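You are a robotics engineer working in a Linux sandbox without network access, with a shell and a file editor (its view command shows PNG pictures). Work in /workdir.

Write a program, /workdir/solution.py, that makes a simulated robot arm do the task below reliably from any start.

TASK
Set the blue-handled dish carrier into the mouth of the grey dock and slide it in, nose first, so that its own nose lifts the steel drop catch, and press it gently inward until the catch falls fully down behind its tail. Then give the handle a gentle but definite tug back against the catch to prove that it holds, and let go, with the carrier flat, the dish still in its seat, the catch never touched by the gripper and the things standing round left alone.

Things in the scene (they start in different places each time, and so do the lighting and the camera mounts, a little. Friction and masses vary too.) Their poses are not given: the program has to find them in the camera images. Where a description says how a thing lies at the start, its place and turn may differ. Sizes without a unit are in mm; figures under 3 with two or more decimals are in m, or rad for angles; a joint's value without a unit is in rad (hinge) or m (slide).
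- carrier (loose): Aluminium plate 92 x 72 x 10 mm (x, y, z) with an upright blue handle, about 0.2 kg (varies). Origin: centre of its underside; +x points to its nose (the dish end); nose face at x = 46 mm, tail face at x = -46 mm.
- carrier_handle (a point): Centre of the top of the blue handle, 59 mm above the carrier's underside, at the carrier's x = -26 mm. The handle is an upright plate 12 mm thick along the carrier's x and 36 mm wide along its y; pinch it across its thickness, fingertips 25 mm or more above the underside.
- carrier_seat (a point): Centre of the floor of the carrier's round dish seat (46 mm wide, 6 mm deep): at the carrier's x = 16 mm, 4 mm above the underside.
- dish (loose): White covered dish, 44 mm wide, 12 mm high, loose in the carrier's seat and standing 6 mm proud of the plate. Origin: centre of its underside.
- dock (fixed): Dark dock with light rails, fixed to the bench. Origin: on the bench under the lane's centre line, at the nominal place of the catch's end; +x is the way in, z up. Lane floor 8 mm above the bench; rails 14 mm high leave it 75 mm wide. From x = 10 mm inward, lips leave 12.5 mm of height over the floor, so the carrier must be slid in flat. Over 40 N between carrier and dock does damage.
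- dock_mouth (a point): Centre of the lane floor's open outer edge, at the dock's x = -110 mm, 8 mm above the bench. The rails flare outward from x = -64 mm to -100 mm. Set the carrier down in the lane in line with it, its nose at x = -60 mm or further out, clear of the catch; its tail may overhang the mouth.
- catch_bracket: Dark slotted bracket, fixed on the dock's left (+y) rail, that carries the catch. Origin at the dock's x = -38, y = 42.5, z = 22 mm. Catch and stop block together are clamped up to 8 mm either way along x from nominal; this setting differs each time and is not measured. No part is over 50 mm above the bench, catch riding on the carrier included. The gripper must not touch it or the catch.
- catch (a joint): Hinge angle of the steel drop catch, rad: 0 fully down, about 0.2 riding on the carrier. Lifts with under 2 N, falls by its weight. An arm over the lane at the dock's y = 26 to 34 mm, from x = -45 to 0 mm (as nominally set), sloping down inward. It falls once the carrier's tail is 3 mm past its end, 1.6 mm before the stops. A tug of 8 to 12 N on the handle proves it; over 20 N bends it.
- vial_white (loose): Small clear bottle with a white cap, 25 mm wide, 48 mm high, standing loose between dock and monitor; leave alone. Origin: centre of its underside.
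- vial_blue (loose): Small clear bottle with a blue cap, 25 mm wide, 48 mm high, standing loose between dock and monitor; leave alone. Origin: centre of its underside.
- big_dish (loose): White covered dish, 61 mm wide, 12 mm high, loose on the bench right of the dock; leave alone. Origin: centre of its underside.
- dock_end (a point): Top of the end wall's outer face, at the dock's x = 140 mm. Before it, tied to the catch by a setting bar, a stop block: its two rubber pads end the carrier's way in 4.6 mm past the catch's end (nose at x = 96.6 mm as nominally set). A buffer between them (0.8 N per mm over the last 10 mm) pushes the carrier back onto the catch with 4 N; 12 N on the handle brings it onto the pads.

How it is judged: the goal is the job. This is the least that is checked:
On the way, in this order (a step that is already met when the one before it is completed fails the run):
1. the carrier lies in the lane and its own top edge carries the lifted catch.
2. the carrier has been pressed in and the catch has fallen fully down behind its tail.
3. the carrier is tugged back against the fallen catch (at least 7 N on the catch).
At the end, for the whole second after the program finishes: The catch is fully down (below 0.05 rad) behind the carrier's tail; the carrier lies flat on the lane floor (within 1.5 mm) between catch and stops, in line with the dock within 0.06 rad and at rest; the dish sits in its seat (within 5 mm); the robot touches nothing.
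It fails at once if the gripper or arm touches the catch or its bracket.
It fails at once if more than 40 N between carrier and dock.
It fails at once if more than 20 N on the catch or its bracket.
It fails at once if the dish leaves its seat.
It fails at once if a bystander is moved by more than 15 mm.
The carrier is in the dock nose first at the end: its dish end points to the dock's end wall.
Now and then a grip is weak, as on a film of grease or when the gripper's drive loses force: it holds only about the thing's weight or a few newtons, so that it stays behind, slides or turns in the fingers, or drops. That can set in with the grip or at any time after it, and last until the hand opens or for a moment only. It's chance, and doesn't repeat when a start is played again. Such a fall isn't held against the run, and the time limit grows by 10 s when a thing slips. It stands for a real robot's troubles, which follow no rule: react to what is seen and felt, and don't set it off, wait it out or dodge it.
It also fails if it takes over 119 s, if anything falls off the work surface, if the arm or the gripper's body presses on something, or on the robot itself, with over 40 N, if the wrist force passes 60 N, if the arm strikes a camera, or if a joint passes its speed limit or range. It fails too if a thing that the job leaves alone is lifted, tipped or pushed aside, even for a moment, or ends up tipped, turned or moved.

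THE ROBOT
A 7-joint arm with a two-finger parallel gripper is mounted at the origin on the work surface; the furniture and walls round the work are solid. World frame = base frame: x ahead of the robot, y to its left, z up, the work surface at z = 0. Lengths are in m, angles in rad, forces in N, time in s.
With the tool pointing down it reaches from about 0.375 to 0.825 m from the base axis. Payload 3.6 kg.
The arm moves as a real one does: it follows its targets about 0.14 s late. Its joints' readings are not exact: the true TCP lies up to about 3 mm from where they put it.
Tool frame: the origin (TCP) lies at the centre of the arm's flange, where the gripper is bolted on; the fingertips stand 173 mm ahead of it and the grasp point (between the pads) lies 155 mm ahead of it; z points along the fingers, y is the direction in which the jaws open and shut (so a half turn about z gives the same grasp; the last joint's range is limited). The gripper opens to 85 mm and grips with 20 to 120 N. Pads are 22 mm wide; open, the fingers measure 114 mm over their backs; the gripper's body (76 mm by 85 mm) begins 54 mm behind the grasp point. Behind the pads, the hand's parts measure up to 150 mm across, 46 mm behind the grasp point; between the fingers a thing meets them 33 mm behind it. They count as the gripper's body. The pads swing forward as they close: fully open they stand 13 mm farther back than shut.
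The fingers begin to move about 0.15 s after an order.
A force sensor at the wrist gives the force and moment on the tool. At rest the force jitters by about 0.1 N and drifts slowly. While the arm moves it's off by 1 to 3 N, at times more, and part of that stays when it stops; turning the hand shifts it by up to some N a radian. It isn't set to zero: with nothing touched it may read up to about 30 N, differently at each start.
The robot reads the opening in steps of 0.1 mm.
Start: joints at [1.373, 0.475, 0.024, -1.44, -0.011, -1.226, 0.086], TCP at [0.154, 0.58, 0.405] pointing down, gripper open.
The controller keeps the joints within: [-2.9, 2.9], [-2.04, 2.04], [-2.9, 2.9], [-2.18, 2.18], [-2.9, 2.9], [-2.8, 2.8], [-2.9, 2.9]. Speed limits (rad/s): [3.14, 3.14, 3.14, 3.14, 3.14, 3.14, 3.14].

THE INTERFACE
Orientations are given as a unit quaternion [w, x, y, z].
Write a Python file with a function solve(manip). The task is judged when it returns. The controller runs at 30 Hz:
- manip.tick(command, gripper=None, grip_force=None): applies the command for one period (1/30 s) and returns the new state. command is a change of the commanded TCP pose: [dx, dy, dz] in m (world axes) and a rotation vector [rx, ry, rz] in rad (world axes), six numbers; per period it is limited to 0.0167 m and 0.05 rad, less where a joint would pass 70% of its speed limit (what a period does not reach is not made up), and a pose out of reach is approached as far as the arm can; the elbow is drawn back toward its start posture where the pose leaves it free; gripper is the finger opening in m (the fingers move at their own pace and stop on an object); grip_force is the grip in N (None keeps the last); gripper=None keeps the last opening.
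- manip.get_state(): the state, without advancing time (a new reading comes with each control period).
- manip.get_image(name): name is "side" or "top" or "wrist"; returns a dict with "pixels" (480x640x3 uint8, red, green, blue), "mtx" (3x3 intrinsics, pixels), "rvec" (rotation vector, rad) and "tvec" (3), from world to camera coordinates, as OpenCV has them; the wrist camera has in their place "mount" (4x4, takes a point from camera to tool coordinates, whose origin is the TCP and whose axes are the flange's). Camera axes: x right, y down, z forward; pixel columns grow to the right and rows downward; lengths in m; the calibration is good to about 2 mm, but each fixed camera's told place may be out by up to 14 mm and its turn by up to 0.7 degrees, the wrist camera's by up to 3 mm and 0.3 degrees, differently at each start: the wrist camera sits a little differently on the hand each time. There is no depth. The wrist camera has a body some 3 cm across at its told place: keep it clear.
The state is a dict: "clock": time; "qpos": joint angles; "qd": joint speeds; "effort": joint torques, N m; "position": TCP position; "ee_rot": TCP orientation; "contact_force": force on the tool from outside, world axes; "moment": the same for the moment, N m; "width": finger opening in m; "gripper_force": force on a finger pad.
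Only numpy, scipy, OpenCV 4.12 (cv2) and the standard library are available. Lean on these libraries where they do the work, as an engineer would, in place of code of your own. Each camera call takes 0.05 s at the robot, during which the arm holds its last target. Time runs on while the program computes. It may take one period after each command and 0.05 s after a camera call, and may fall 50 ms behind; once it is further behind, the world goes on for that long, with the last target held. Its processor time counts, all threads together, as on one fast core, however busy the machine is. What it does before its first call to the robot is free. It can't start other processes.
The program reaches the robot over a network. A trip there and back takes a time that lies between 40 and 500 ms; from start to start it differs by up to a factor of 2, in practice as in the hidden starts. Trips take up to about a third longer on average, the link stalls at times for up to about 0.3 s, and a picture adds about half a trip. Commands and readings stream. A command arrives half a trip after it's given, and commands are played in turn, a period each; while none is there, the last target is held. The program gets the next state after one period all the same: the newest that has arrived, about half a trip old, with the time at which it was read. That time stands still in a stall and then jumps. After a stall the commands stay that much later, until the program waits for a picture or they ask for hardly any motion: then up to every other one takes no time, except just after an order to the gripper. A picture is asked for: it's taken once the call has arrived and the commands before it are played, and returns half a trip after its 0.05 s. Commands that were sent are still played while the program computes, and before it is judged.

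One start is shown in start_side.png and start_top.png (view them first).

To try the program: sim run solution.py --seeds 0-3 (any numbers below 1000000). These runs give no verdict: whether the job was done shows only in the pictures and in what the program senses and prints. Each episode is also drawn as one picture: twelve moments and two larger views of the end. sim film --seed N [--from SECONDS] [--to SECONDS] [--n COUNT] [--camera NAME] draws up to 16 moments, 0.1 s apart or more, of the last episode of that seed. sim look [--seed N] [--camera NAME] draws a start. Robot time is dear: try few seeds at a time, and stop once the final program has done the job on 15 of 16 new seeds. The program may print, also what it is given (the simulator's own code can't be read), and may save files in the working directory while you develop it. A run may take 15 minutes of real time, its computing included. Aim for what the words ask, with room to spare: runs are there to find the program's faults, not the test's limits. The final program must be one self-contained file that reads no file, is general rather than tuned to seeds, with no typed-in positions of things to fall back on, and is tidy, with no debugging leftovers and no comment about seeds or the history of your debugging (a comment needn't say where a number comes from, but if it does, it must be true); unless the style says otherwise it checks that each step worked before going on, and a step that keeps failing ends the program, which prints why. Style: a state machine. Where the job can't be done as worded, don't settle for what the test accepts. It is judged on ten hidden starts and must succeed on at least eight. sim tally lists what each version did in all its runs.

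View /workdir/start_side.png

View /workdir/start_top.png

```bash
cd /workdir; ls -la; sim --help; sim run --help; sim look --help; sim film --help; nproc; python3 -c "import cv2,scipy,numpy;print(cv2.__version__,scipy.__version__,numpy.__version__)"; python3 -c "import matplotlib"
```

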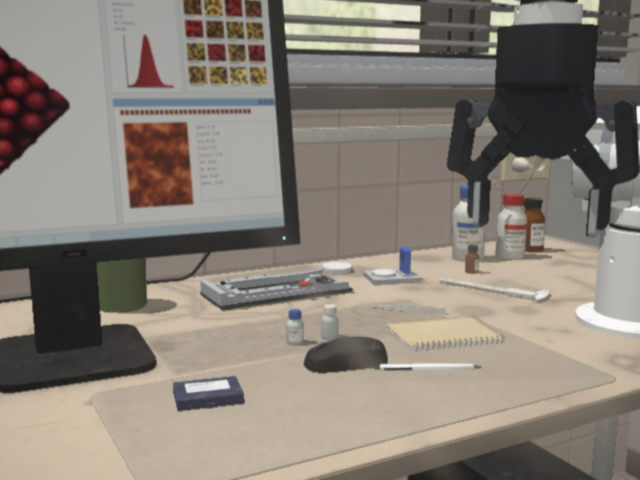

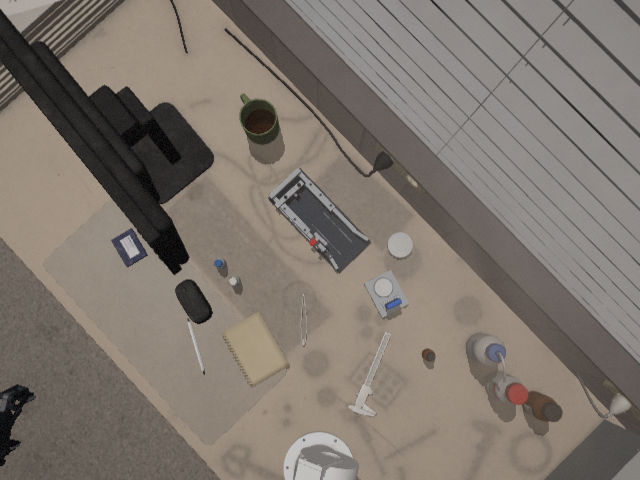

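```text
total 832
drwxr-xr-x  3 agent agent   4096 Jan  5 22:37 .
drwxr-xr-x 23 root  root    4096 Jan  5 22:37 ..
drwxr-xr-x  2 agent agent   4096 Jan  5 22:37 pics
-rw-r--r--  1 agent agent 359938 Jan  1  1970 start_side.png
-rw-r--r--  1 agent agent 475816 Jan  1  1970 start_top.png
usage: sim [-h] {run,look,film,tally} ...

positional arguments:
  {run,look,film,tally}

options:
  -h, --help            show this help message and exit
usage: sim run [-h] [--seeds SEEDS] [--film] program

positional arguments:
  program

options:
  -h, --help     show this help message and exit
  --seeds SEEDS
  --film
usage: sim look [-h] [--seed SEED] [--camera CAMERA]

options:
  -h, --help       show this help message and exit
  --seed SEED
  --camera CAMERA
usage: sim film [-h] [--seed SEED] [--from START] [--to STOP] [--n N]
                [--camera CAMERA]

options:
  -h, --help       show this help message and exit
  --seed SEED
  --from START
  --to STOP
  --n N
  --camera CAMERA
4
4.12.0 1.16.1 2.3.5
Traceback (most recent call last):
  File "<string>", line 1, in <module>
    import matplotlib
ModuleNotFoundError: No module named 'matplotlib'
```

```bash
cd /workdir; for s in 0 1 2 3 4 5; do sim look --seed $s --camera top; done; sim look --seed 0 --camera wrist; sim look --seed 0; ls pics; sim tally
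```

```text
picture: /workdir/pics/look_1.png
picture: /workdir/pics/look_2.png
picture: /workdir/pics/look_3.png
picture: /workdir/pics/look_4.png
picture: /workdir/pics/look_5.png
picture: /workdir/pics/look_6.png
picture: /workdir/pics/look_7.png
picture: /workdir/pics/look_8.png
look_1.png
look_2.png
look_3.png
look_4.png
look_5.png
look_6.png
look_7.png
look_8.png
no runs yet
```

```bash
cd /workdir; python3 -c "
import cv2,numpy as np
I=[cv2.imread(f'pics/look_{i}.png') for i in range(1,9)]
print([i.shape for i in I])
cv2.imwrite('m.png',np.vstack([np.hstack(I[:3]),np.hstack(I[3:6])]))
"
```

View /workdir/m.png

View /workdir/pics/look_7.png

```text
[(480, 640, 3), (480, 640, 3), (480, 640, 3), (480, 640, 3), (480, 640, 3), (480, 640, 3), (480, 640, 3), (480, 640, 3)]
```

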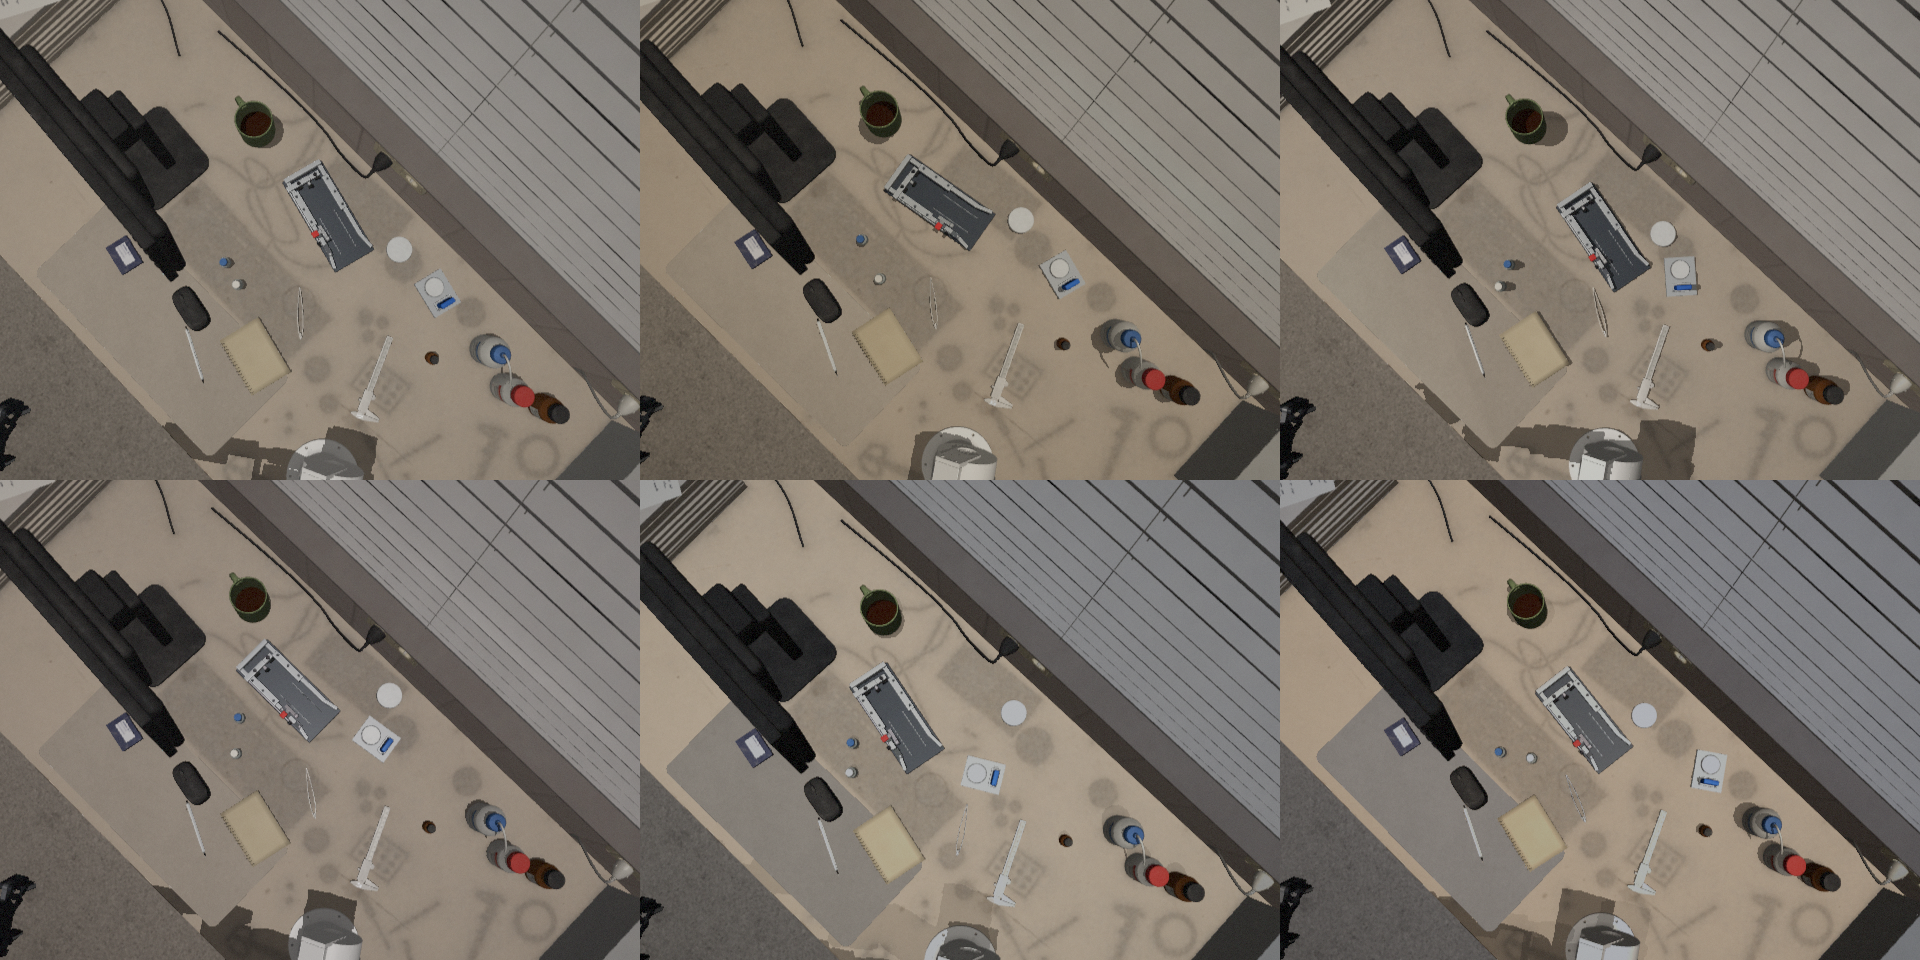

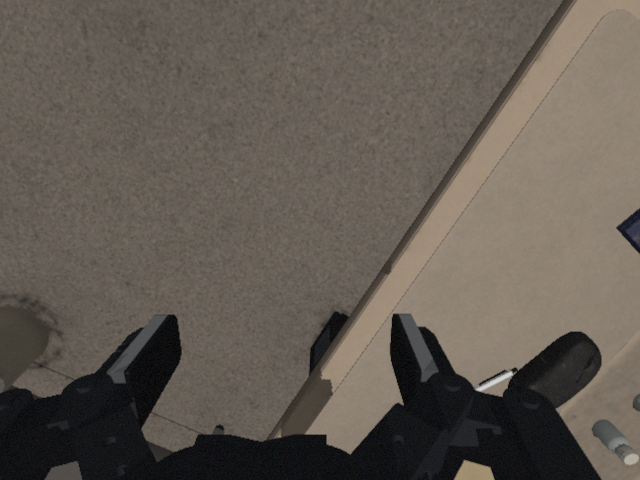

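```bash
cd /workdir; mkdir -p d; cat > p0.py <<'E'
import pickle, numpy as np, time
def solve(m):
    s=m.get_state(); print(s)
    D={n:m.get_image(n) for n in('top','side','wrist')}
    for n in D: print(n,{k:np.round(v,4).tolist() for k,v in D[n].items() if k!='pixels'})
    for i in range(10):
        s=m.tick([0]*6); print(s['clock'],s['contact_force'])
    D['s']=s
    pickle.dump(D,open('/workdir/d/p0_%d.pkl'%int(abs(D['top']['tvec'][0])*1e6),'wb'))
E
sim run p0.py --seeds 0; ls d
```

```text
seed 0: ran (4.11 s)
  peaks (forces smoothed over 0.04 s; joint_speed as a share of its limit): {'wrist_N': 0.02, 'joint_speed': 0.0}
  printed:
    {'clock': 0.0, 'qpos': array([ 1.37122498,  0.47924453,  0.02652474, -1.44042583, -0.00818518,
           -1.22410485,  0.08484221]), 'qd': array([-0.00113952, -0.0004168 , -0.00082738,  0.00045708,  0.00071211,
            0.00188861,  0.00024533]), 'effort': array([-2.15212373e-01, -3.68222391e+01, -2.28475918e+00,  1.89559023e+01,
           -1.21140525e+00,  1.25402569e-01,  2.15738545e-02]), 'position': array([0.15285136, 0.5811499 , 0.40206039]), 'ee_rot': array([-0.0009936 ,  0.79209101,  0.61039796, -0.00227472]), 'contact_force': array([  6.08706841,  11.7998448 , -19.77115032]), 'moment': array([ 0.30215539, -0.37508129, -0.13198422]), 'gripper_force': 0.0, 'width': 0.085455}
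    top {'mtx': [[580.9882, 0.0, 319.4173], [0.0, 580.9882, 242.814], [0.0, 0.0, 1.0]], 'rvec': [2.1791, -2.1856, 0.0859], 'tvec': [0.0121, 0.5414, 1.3418]}
    side {'mtx': [[741.9487, 0.0, 317.5051], [0.0, 741.9487, 249.206], [0.0, 0.0, 1.0]], 'rvec': [0.3439, -2.2798, 1.8269], 'tvec': [0.4887, 0.085, 1.1774]}
    wrist {'mtx': [[364.8748, 0.0, 320.1907], [0.0, 364.8748, 239.9357], [0.0, 0.0, 1.0]], 'mount': [[0.001, -0.95, -0.3123, 0.0791], [1.0, 0.001, 0.0001, 0.0156], [0.0002, -0.3123, 0.95, 0.03], [0.0, 0.0, 0.0, 1.0]]}
    2.0 [  6.14846883  11.56947543 -19.58066214]
    2.0333 [  6.28819687  11.84725757 -19.71351325]
    2.0667 [  6.28870851  11.62974111 -19.86492374]
    2.1 [  6.18964761  11.6908077  -19.76839704]
    2.1333 [  6.24016003  11.7705582  -19.75435354]
    2.1667 [  6.0430566   11.76024881 -19.79879143]
    2.175 [  6.06153814  11.72174085 -19.80723083]
    2.2 [  6.0106358   11.77341586 -19.85050155]
    2.2333 [  6.10482399  11.9134468  -19.88124454]
    2.2667 [  6.13352172  11.63432494 -19.66925116]
seed 0 drawn, picture: /workdir/pics/film_1_0.png
1 run
p0_12074.pkl
```

```bash
cd /workdir; cat > g.py <<'E'
import pickle,cv2,numpy as np
D=pickle.load(open('d/p0_12074.pkl','rb'))
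def cam(n):
    R=cv2.Rodrigues(np.array(D[n]['rvec']))[0]; return np.array(D[n]['mtx']),R,np.array(D[n]['tvec'])
for n in('top','side'):
    K,R,t=cam(n); print(n,-R.T@t)
    cv2.imwrite(n+'.png',cv2.resize(D[n]['pixels'][:,:,::-1],None,fx=2,fy=2,interpolation=cv2.INTER_CUBIC))
E
python3 g.py
```

View /workdir/top.png

View /workdir/side.png

```text
top [0.43585638 0.01212096 1.37968978]
side [0.11998492 1.22493428 0.34275828]
```

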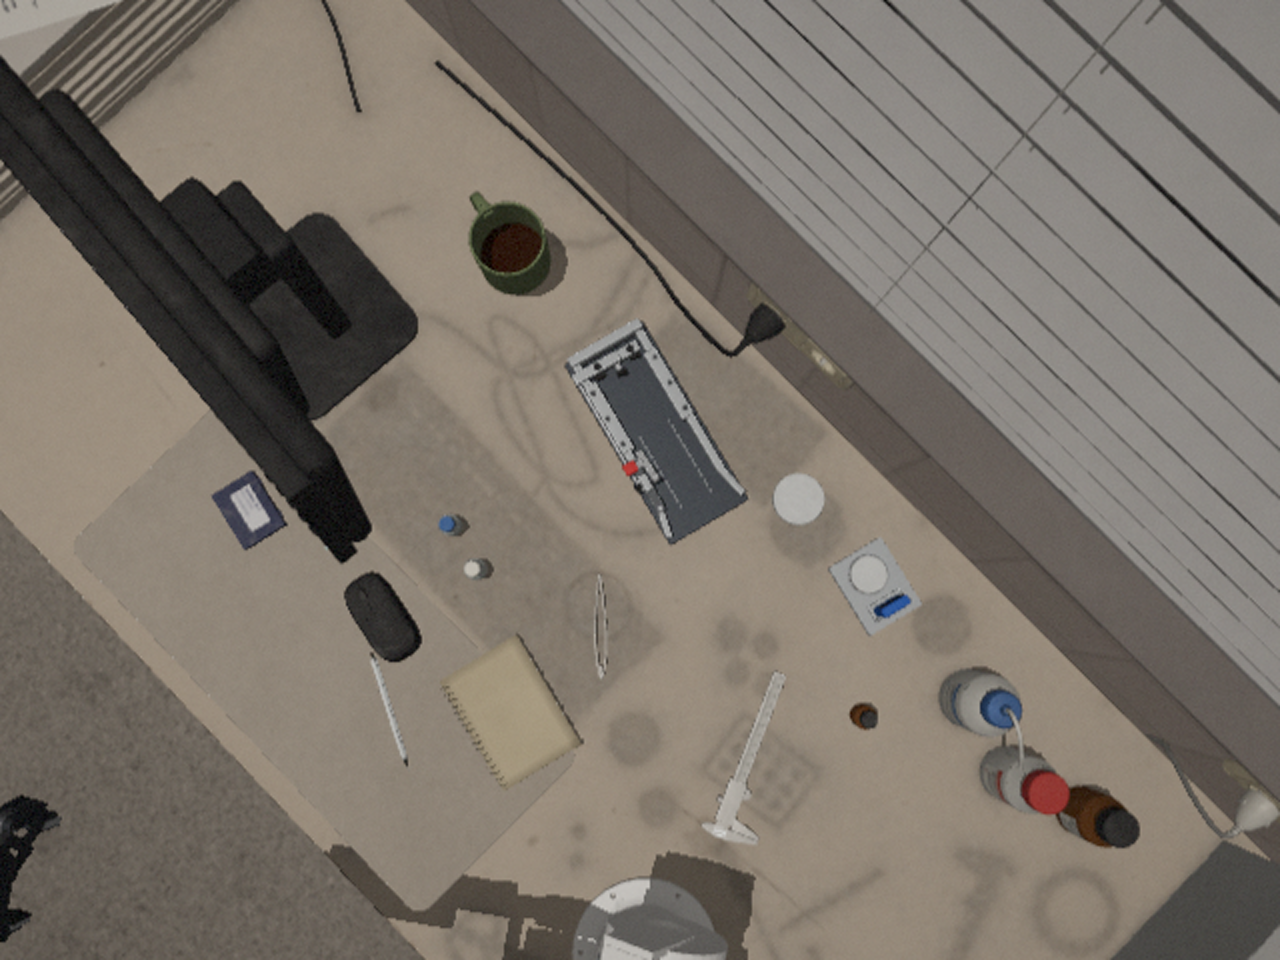

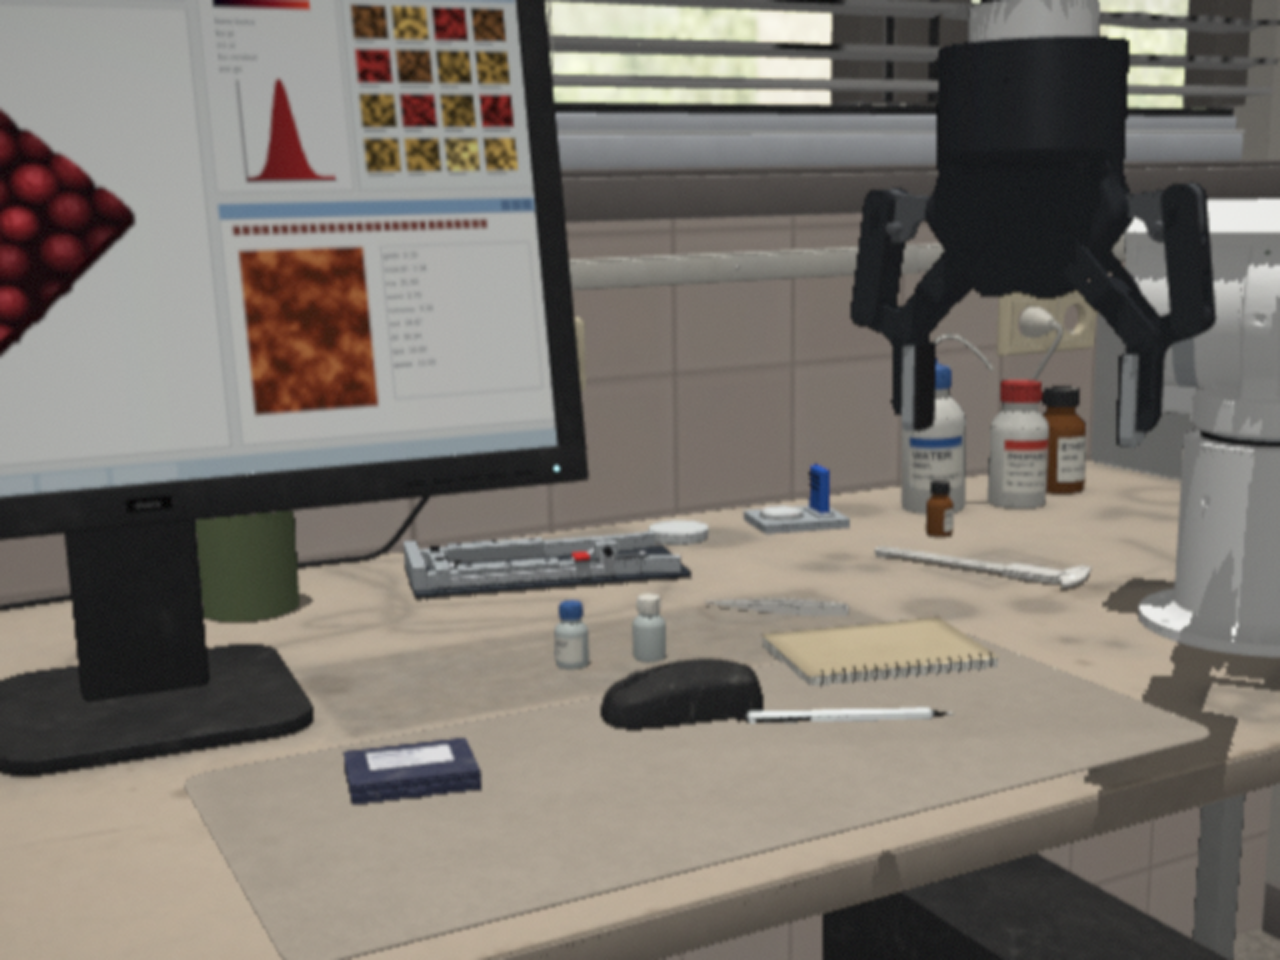

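```bash
cd /workdir; cat >> g.py <<'E'
np.set_printoptions(precision=3,suppress=True)
def ray(n,u,v):
    K,R,t=cam(n); d=R.T@np.linalg.solve(K,[u/2,v/2,1]); return -R.T@t,d/np.linalg.norm(d)
def pl(n,u,v,z):
    o,d=ray(n,u,v); return o+d*(z-o[2])/d[2]
def tri(a,b):
    A=0;B=0
    for o,d in (ray('top',*a),ray('side',*b)):
        M=np.eye(3)-np.outer(d,d);A=A+M;B=B+M@o
    return np.linalg.solve(A,B)
print('mon bottom corner',tri((343,560),(587,478)))
for z in(.35,.4,.45,.5): print('mon top',pl('top',290,500,z),pl('top',335,460,z))
print('handle',tri((895,607),(820,466)),'knob',tri((630,468),(582,556)))
print('bottle',tri((1003,708),(935,368)),'small',tri((868,718),(938,485)))
a,b=pl('top',440,40,0),pl('top',1200,800,0);print('wall',a,b)
u=(a-b)/np.linalg.norm(a-b);n=np.array([u[1],-u[0],0]);print(n,n@a)
for z in (.25,.3,.35,.4): print(z,'sill',n@pl('top',800,310,z),n@pl('top',880,305,z),'side',n@pl('side',750,172,z),n@pl('side',750,215,z))
for s,p in enumerate([(447,303),(432,286),(403,288),(388,265),(356,298),(430,303)]):
    q=pl('top',p[0]*2,p[1]*2,.059);print(s,q,n@q,np.hypot(*q[:2]))
print('dock',pl('top',708,520,0),pl('top',603,342,0.03))
print('plug',pl('top',750,335,.17),n@pl('top',750,335,.17))
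for dd in (.5,.52,.54):
  for v in (265,215,172,125):
    o,d=ray('side',750,v);print(dd,v,o+d*(dd-n@o)/(n@d))
E
python3 g.py
```

```text
top [0.43585638 0.01212096 1.37968978]
side [0.11998492 1.22493428 0.34275828]
mon bottom corner [0.448 0.323 0.145]
mon top [0.504 0.321 0.35 ] [0.54  0.281 0.35 ]
mon top [0.501 0.306 0.4  ] [0.535 0.268 0.4  ]
mon top [0.497 0.291 0.45 ] [0.529 0.255 0.45 ]
mon top [0.494 0.276 0.5  ] [0.524 0.242 0.5  ]
handle [ 0.399 -0.283  0.038] knob [0.56  0.02  0.007]
bottle [ 0.295 -0.375  0.132] small [ 0.273 -0.251  0.031]
wall [ 1.092  0.253 -0.   ] [ 0.173 -0.643  0.   ]
[ 0.698 -0.716  0.   ] 0.5815314375415859
0.25 sill 0.5931448984982262 0.6530991087744064 side 32.959806882636975 1.849368706791346
0.3 sill 0.5799747386757483 0.6372753793028771 side 14.76567249026963 0.42486251586490814
0.35 sill 0.5668045788532705 0.6214516498313479 side -3.428461902097722 -0.9996436750615301
0.4 sill 0.5536344190307928 0.6056279203598187 side -21.62259629446509 -2.42414986598797
0 [ 0.401 -0.278  0.059] 0.4788311431422218 0.4878409732213443
1 [ 0.44  -0.244  0.059] 0.4818672025699734 0.502943369734319
2 [ 0.435 -0.179  0.059] 0.43171577298865094 0.47044645732673934
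3 [ 0.487 -0.145  0.059] 0.4442859527406611 0.5086322581420495
4 [ 0.413 -0.072  0.059] 0.33977469277672445 0.4191827642866718
5 [ 0.401 -0.239  0.059] 0.4513697707714603 0.4671159889032481
dock [ 0.502 -0.072  0.   ] [0.71  0.052 0.03 ]
plug [ 0.689 -0.107  0.17 ] 0.5575980316861604
0.5 265 [ 0.466 -0.244  0.248]
0.5 215 [ 0.467 -0.243  0.297]
0.5 172 [ 0.467 -0.243  0.339]
0.5 125 [ 0.467 -0.243  0.384]
0.52 265 [ 0.472 -0.266  0.247]
0.52 215 [ 0.472 -0.266  0.297]
0.52 172 [ 0.472 -0.266  0.339]
0.52 125 [ 0.473 -0.266  0.385]
0.54 265 [ 0.477 -0.289  0.245]
0.54 215 [ 0.477 -0.289  0.296]
0.54 172 [ 0.478 -0.289  0.339]
0.54 125 [ 0.478 -0.288  0.386]
```

```bash
cd /workdir; cat > p1.py <<'E'
import pickle, numpy as np
from scipy.spatial.transform import Rotation as Ro
def Rt(yaw,tilt=0):
    return Ro.from_euler('z',yaw,degrees=True)*Ro.from_euler('x',180,degrees=True)*Ro.from_euler('y',tilt,degrees=True)
def solve(m):
    s=m.get_state(); L=[]; I=[]
    c=dict(p=s['position'].copy(),R=Ro.from_quat(s['ee_rot'],scalar_first=True))
    def go(p,R,T):
        p0,R0=c['p'],c['R']; n=int(T*30); w=(R*R0.inv()).as_rotvec(); a0=0
        for i in range(1,n+1):
            a=.5-.5*np.cos(np.pi*i/n)
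            L.append(m.tick(np.r_[(np.array(p)-p0)*(a-a0),w*(a-a0)])); a0=a
        c['p'],c['R']=np.array(p),R
    def shot():
        for i in range(20): L.append(m.tick([0]*6))
        im=m.get_image('wrist'); s=m.tick([0]*6); I.append((im,s))
        print(s['clock'],np.round(s['position']-c['p'],4),s['qpos'].round(2),s['contact_force'].round(1))
    go([.13,.41,.40],Rt(40),1.5)
    go([.30,.31,.40],Rt(0),1.5)
    go([.42,.10,.40],Rt(-40),1.5)
    go([.55,.02,.36],Rt(-60,10),1.5); shot()
    go([.55,.02,.27],Rt(-60,10),1); shot()
    go([.50,-.01,.27],Rt(-60,10),1); shot()
    go([.62,.06,.27],Rt(-60,10),1.2); shot()
    go([.53,.07,.27],Rt(-60,18),1.2); shot()
    go([.50,-.03,.28],Rt(10,0),2); shot()
    go([.38,-.19,.33],Rt(-60,10),2); shot()
    go([.39,-.22,.28],Rt(-60,10),1); shot()
    go([.42,-.18,.28],Rt(-60,15),1); shot()
    pickle.dump((L,I),open('/workdir/d/p1.pkl','wb'))
E
sim run p1.py --seeds 0; python3 -c "
import pickle,cv2,numpy as np
L,I=pickle.load(open('d/p1.pkl','rb'))
J=[i['pixels'][:,:,::-1] for i,s in I]
cv2.imwrite('m.png',np.vstack([np.hstack(J[k:k+3]) for k in (0,3,6)]))"
for s in $(seq 6 35); do sim look --seed $s --camera top; done | tail -1
```

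View /workdir/m.png

```text
seed 0: ran (31.66 s)
  peaks (forces smoothed over 0.04 s; joint_speed as a share of its limit): {'wrist_N': 2.78, 'joint_speed': 0.4}
  printed:
    7.2167 [ 0.0009 -0.0011  0.0027] [ 0.38  0.48 -0.32 -1.63 -0.02 -0.98  1.16] [  7.4   4.  -19.1]
    9.7917 [ 0.0007 -0.0011  0.0022] [ 0.32  0.57 -0.23 -1.75 -0.06 -0.77  1.22] [  7.5   3.8 -19.1]
    12.3083 [ 0.0007 -0.0011  0.0026] [ 0.29  0.48 -0.23 -1.9  -0.09 -0.7   1.2 ] [  7.8   3.9 -19. ]
    15.0083 [ 0.0014 -0.0028  0.0022] [ 0.28  0.66 -0.12 -1.55 -0.12 -0.88  1.31] [  7.5   3.9 -19. ]
    17.7417 [ 0.0007 -0.0012  0.0026] [ 0.49  0.55 -0.27 -1.83 -0.26 -0.71  1.5 ] [  7.4   3.7 -18.5]
    21.25 [ 0.0007 -0.001   0.0026] [-0.05  0.42  0.1  -1.9  -0.06 -0.83 -0.09] [  9.5   8.6 -19.9]
    24.8583 [ 0.0006 -0.0012  0.0026] [-0.01  0.28 -0.37 -2.02 -0.02 -0.73  0.71] [  8.    4.1 -19. ]
    27.325 [ 0.0006 -0.001   0.0024] [-0.12  0.4  -0.32 -2.02  0.02 -0.61  0.62] [  7.9   4.  -18.9]
    29.7917 [ 0.0001 -0.0015  0.0024] [ 0.06  0.42 -0.39 -2.02 -0.06 -0.54  0.81] [  7.5   3.9 -18.9]
seed 0 drawn, picture: /workdir/pics/film_2_0.png
1 run
picture: /workdir/pics/look_38.png
```

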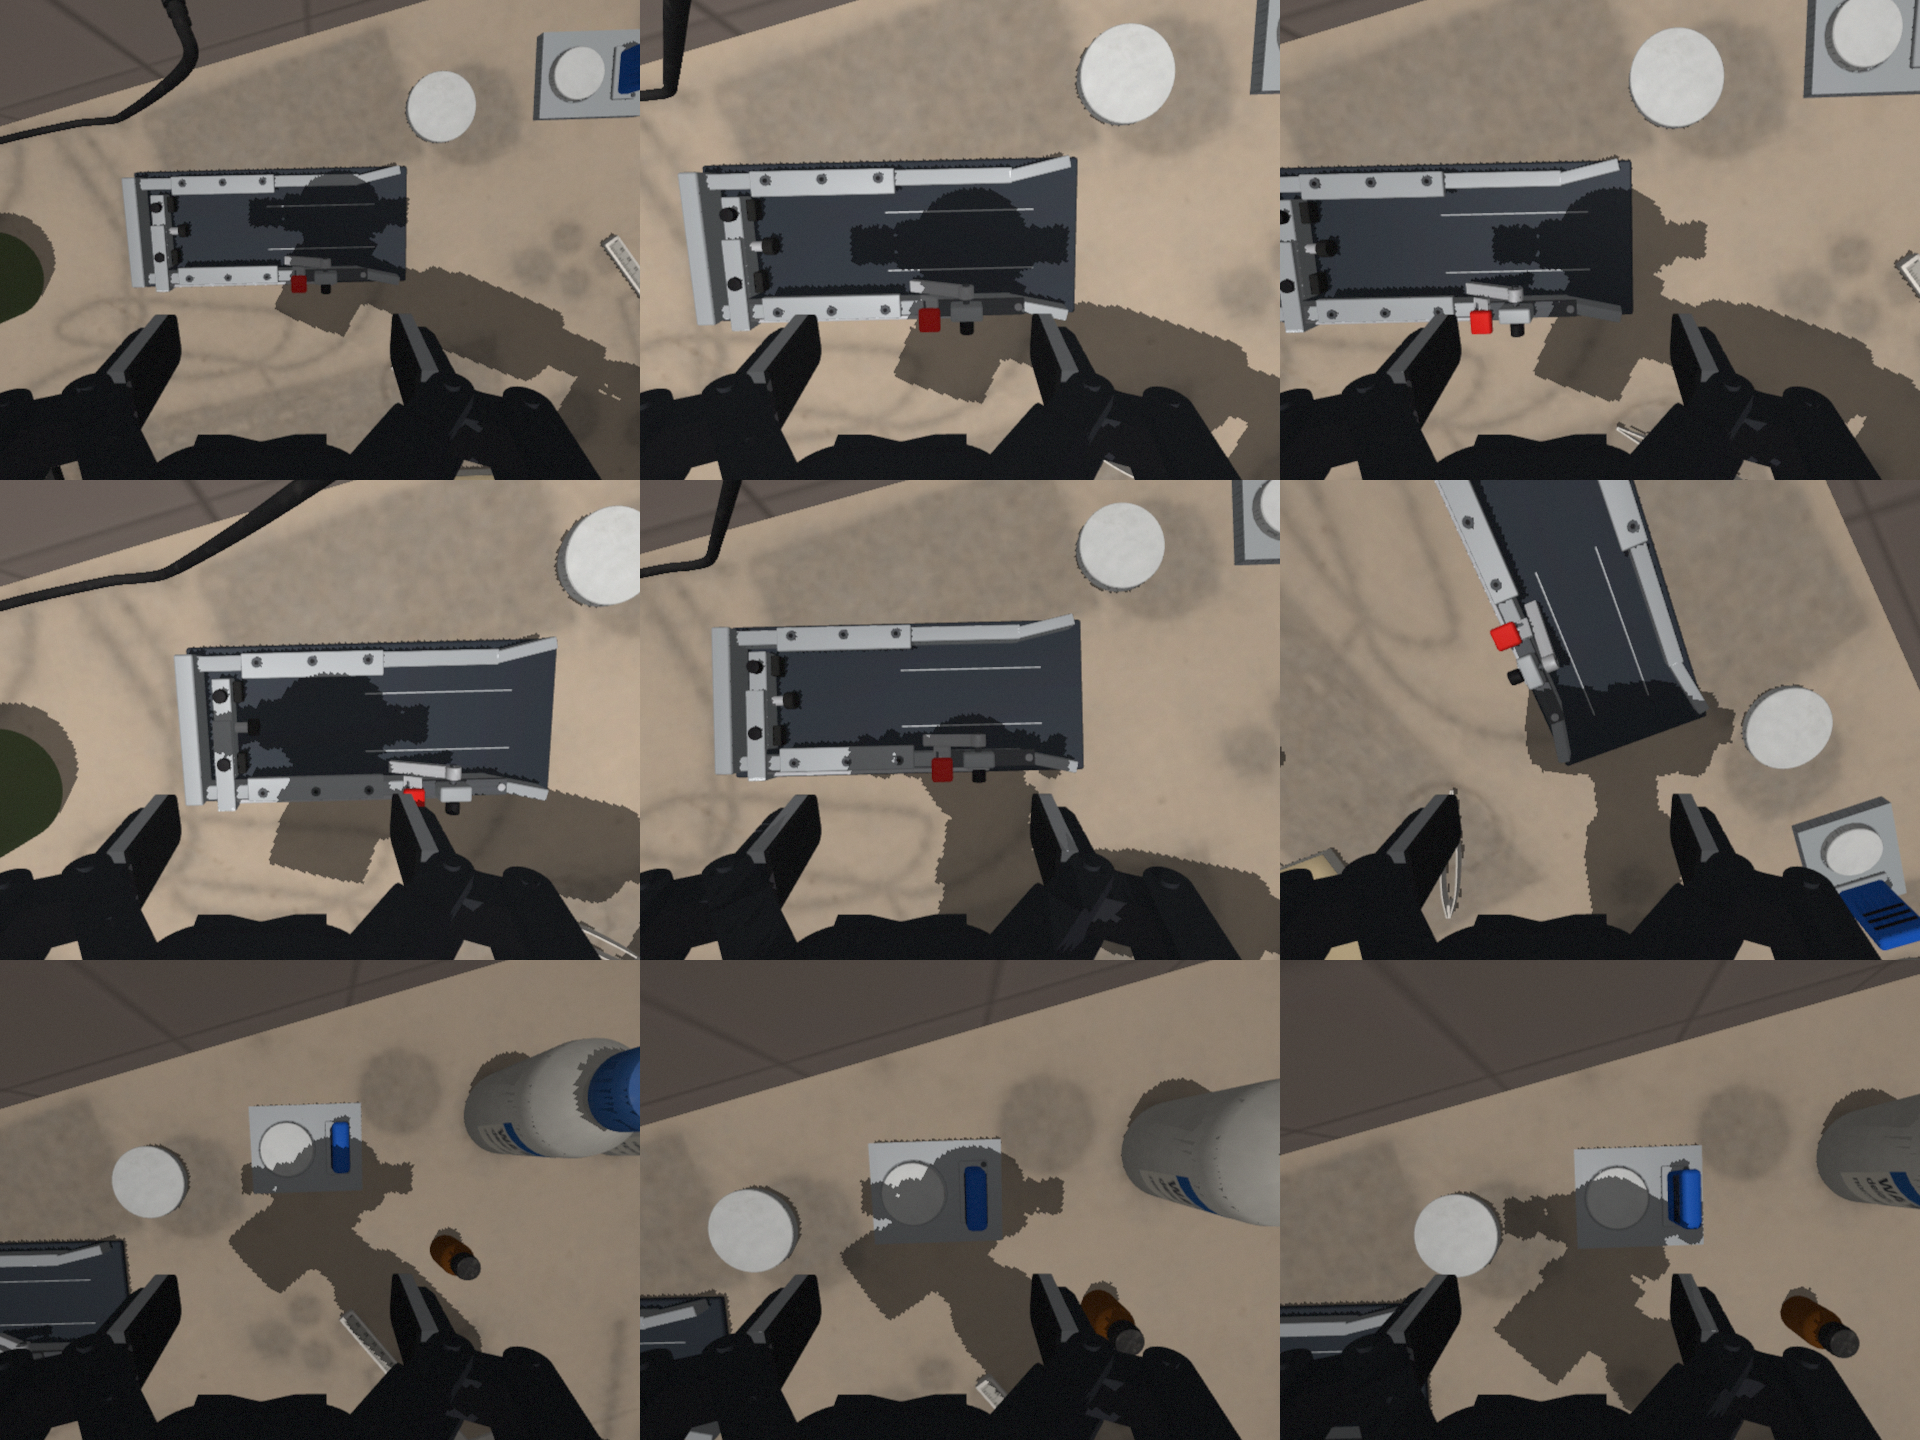

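```bash
cd /workdir; python3 -c "
import pickle,cv2,numpy as np
np.set_printoptions(precision=4,suppress=True,linewidth=150)
L,I=pickle.load(open('d/p1.pkl','rb'))
for s in L[:30:2]+L[170:215:2]: print(round(s['clock'],2),s['position'],s['contact_force'].round(1))
J=[i['pixels'][:,:,::-1] for i,s in I]
z=lambda a,f:cv2.resize(a,None,fx=f,fy=f,interpolation=cv2.INTER_CUBIC)
cv2.imwrite('m2.png',np.vstack([z(J[3][140:350,160:570],4),z(J[1][140:350,35:445],4)]))
T=[cv2.imread(f'pics/look_{i}.png')[130:390,200:520] for i in range(9,39)]
cv2.imwrite('m.png',np.vstack([np.hstack(T[k:k+6]) for k in range(0,30,6)]))"
```

View /workdir/m.png

View /workdir/m2.png

```text
0.0 [0.1529 0.5811 0.4021] [  6.1  11.8 -19.8]
0.0 [0.1529 0.5811 0.4021] [  6.1  11.8 -19.8]
0.0 [0.1529 0.5811 0.4021] [  6.1  11.8 -19.8]
0.0 [0.1529 0.5811 0.4021] [  6.1  11.8 -19.8]
0.03 [0.1529 0.5812 0.4021] [  6.4  11.9 -19.8]
0.1 [0.1529 0.5812 0.4021] [  6.1  11.7 -19.7]
0.17 [0.1529 0.5812 0.4021] [  6.2  11.8 -19.7]
0.27 [0.1529 0.5812 0.4021] [  6.1  11.6 -19.8]
0.35 [0.1529 0.5812 0.4021] [  6.2  12.  -19.7]
0.41 [0.1529 0.5811 0.4021] [  5.6  11.6 -19.6]
0.47 [0.1534 0.5801 0.4027] [  6.4  12.2 -20.1]
0.54 [0.1537 0.5767 0.4031] [  5.8  12.3 -20.6]
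0.59 [0.1537 0.5729 0.4034] [  5.4  12.6 -20.5]
0.66 [0.1535 0.5667 0.4037] [  6.   12.5 -19.7]
0.72 [0.1527 0.5603 0.4039] [  5.9  11.6 -19.8]
5.49 [0.4566 0.0776 0.3915] [  8.2   4.1 -18.8]
5.56 [0.465  0.0722 0.3889] [  8.6   4.7 -18.5]
5.62 [0.4737 0.0666 0.3863] [  7.8   4.8 -19.4]
5.63 [0.4748 0.0659 0.3859] [  7.4   5.  -19.4]
5.67 [0.4804 0.0624 0.3842] [  9.    4.5 -18.8]
5.74 [0.4894 0.0567 0.3814] [  8.7   3.8 -18.5]
5.81 [0.4983 0.0512 0.3787] [  8.8   4.1 -19. ]
5.95 [0.5156 0.0398 0.3734] [  9.2   4.  -18.6]
5.99 [0.5203 0.0366 0.372 ] [  9.    4.8 -19. ]
6.02 [0.5231 0.0348 0.3711] [  7.9   4.4 -18.8]
6.08 [0.5299 0.0299 0.369 ] [  8.1   4.7 -19.5]
6.15 [0.536  0.025  0.3671] [  7.8   4.1 -18.7]
6.26 [0.5436 0.0208 0.3647] [  7.3   3.5 -19. ]
6.33 [0.5469 0.0195 0.3637] [  7.5   3.4 -18.5]
6.4 [0.5492 0.0187 0.363 ] [  7.8   3.6 -19.4]
7.25 [0.5509 0.0189 0.3627] [  7.5   4.  -19.3]
7.38 [0.5508 0.0189 0.3626] [  8.    4.1 -19.2]
7.44 [0.5508 0.0189 0.3626] [  7.5   4.  -19.2]
7.45 [0.5508 0.0189 0.3626] [  7.8   3.9 -19. ]
7.47 [0.5508 0.0189 0.3626] [  7.7   4.  -19.3]
7.54 [0.5507 0.0189 0.3626] [  7.8   4.5 -19. ]
7.61 [0.5507 0.0189 0.3626] [  7.7   4.  -19.1]
7.78 [0.5507 0.0189 0.3626] [  7.8   4.1 -19.4]
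```

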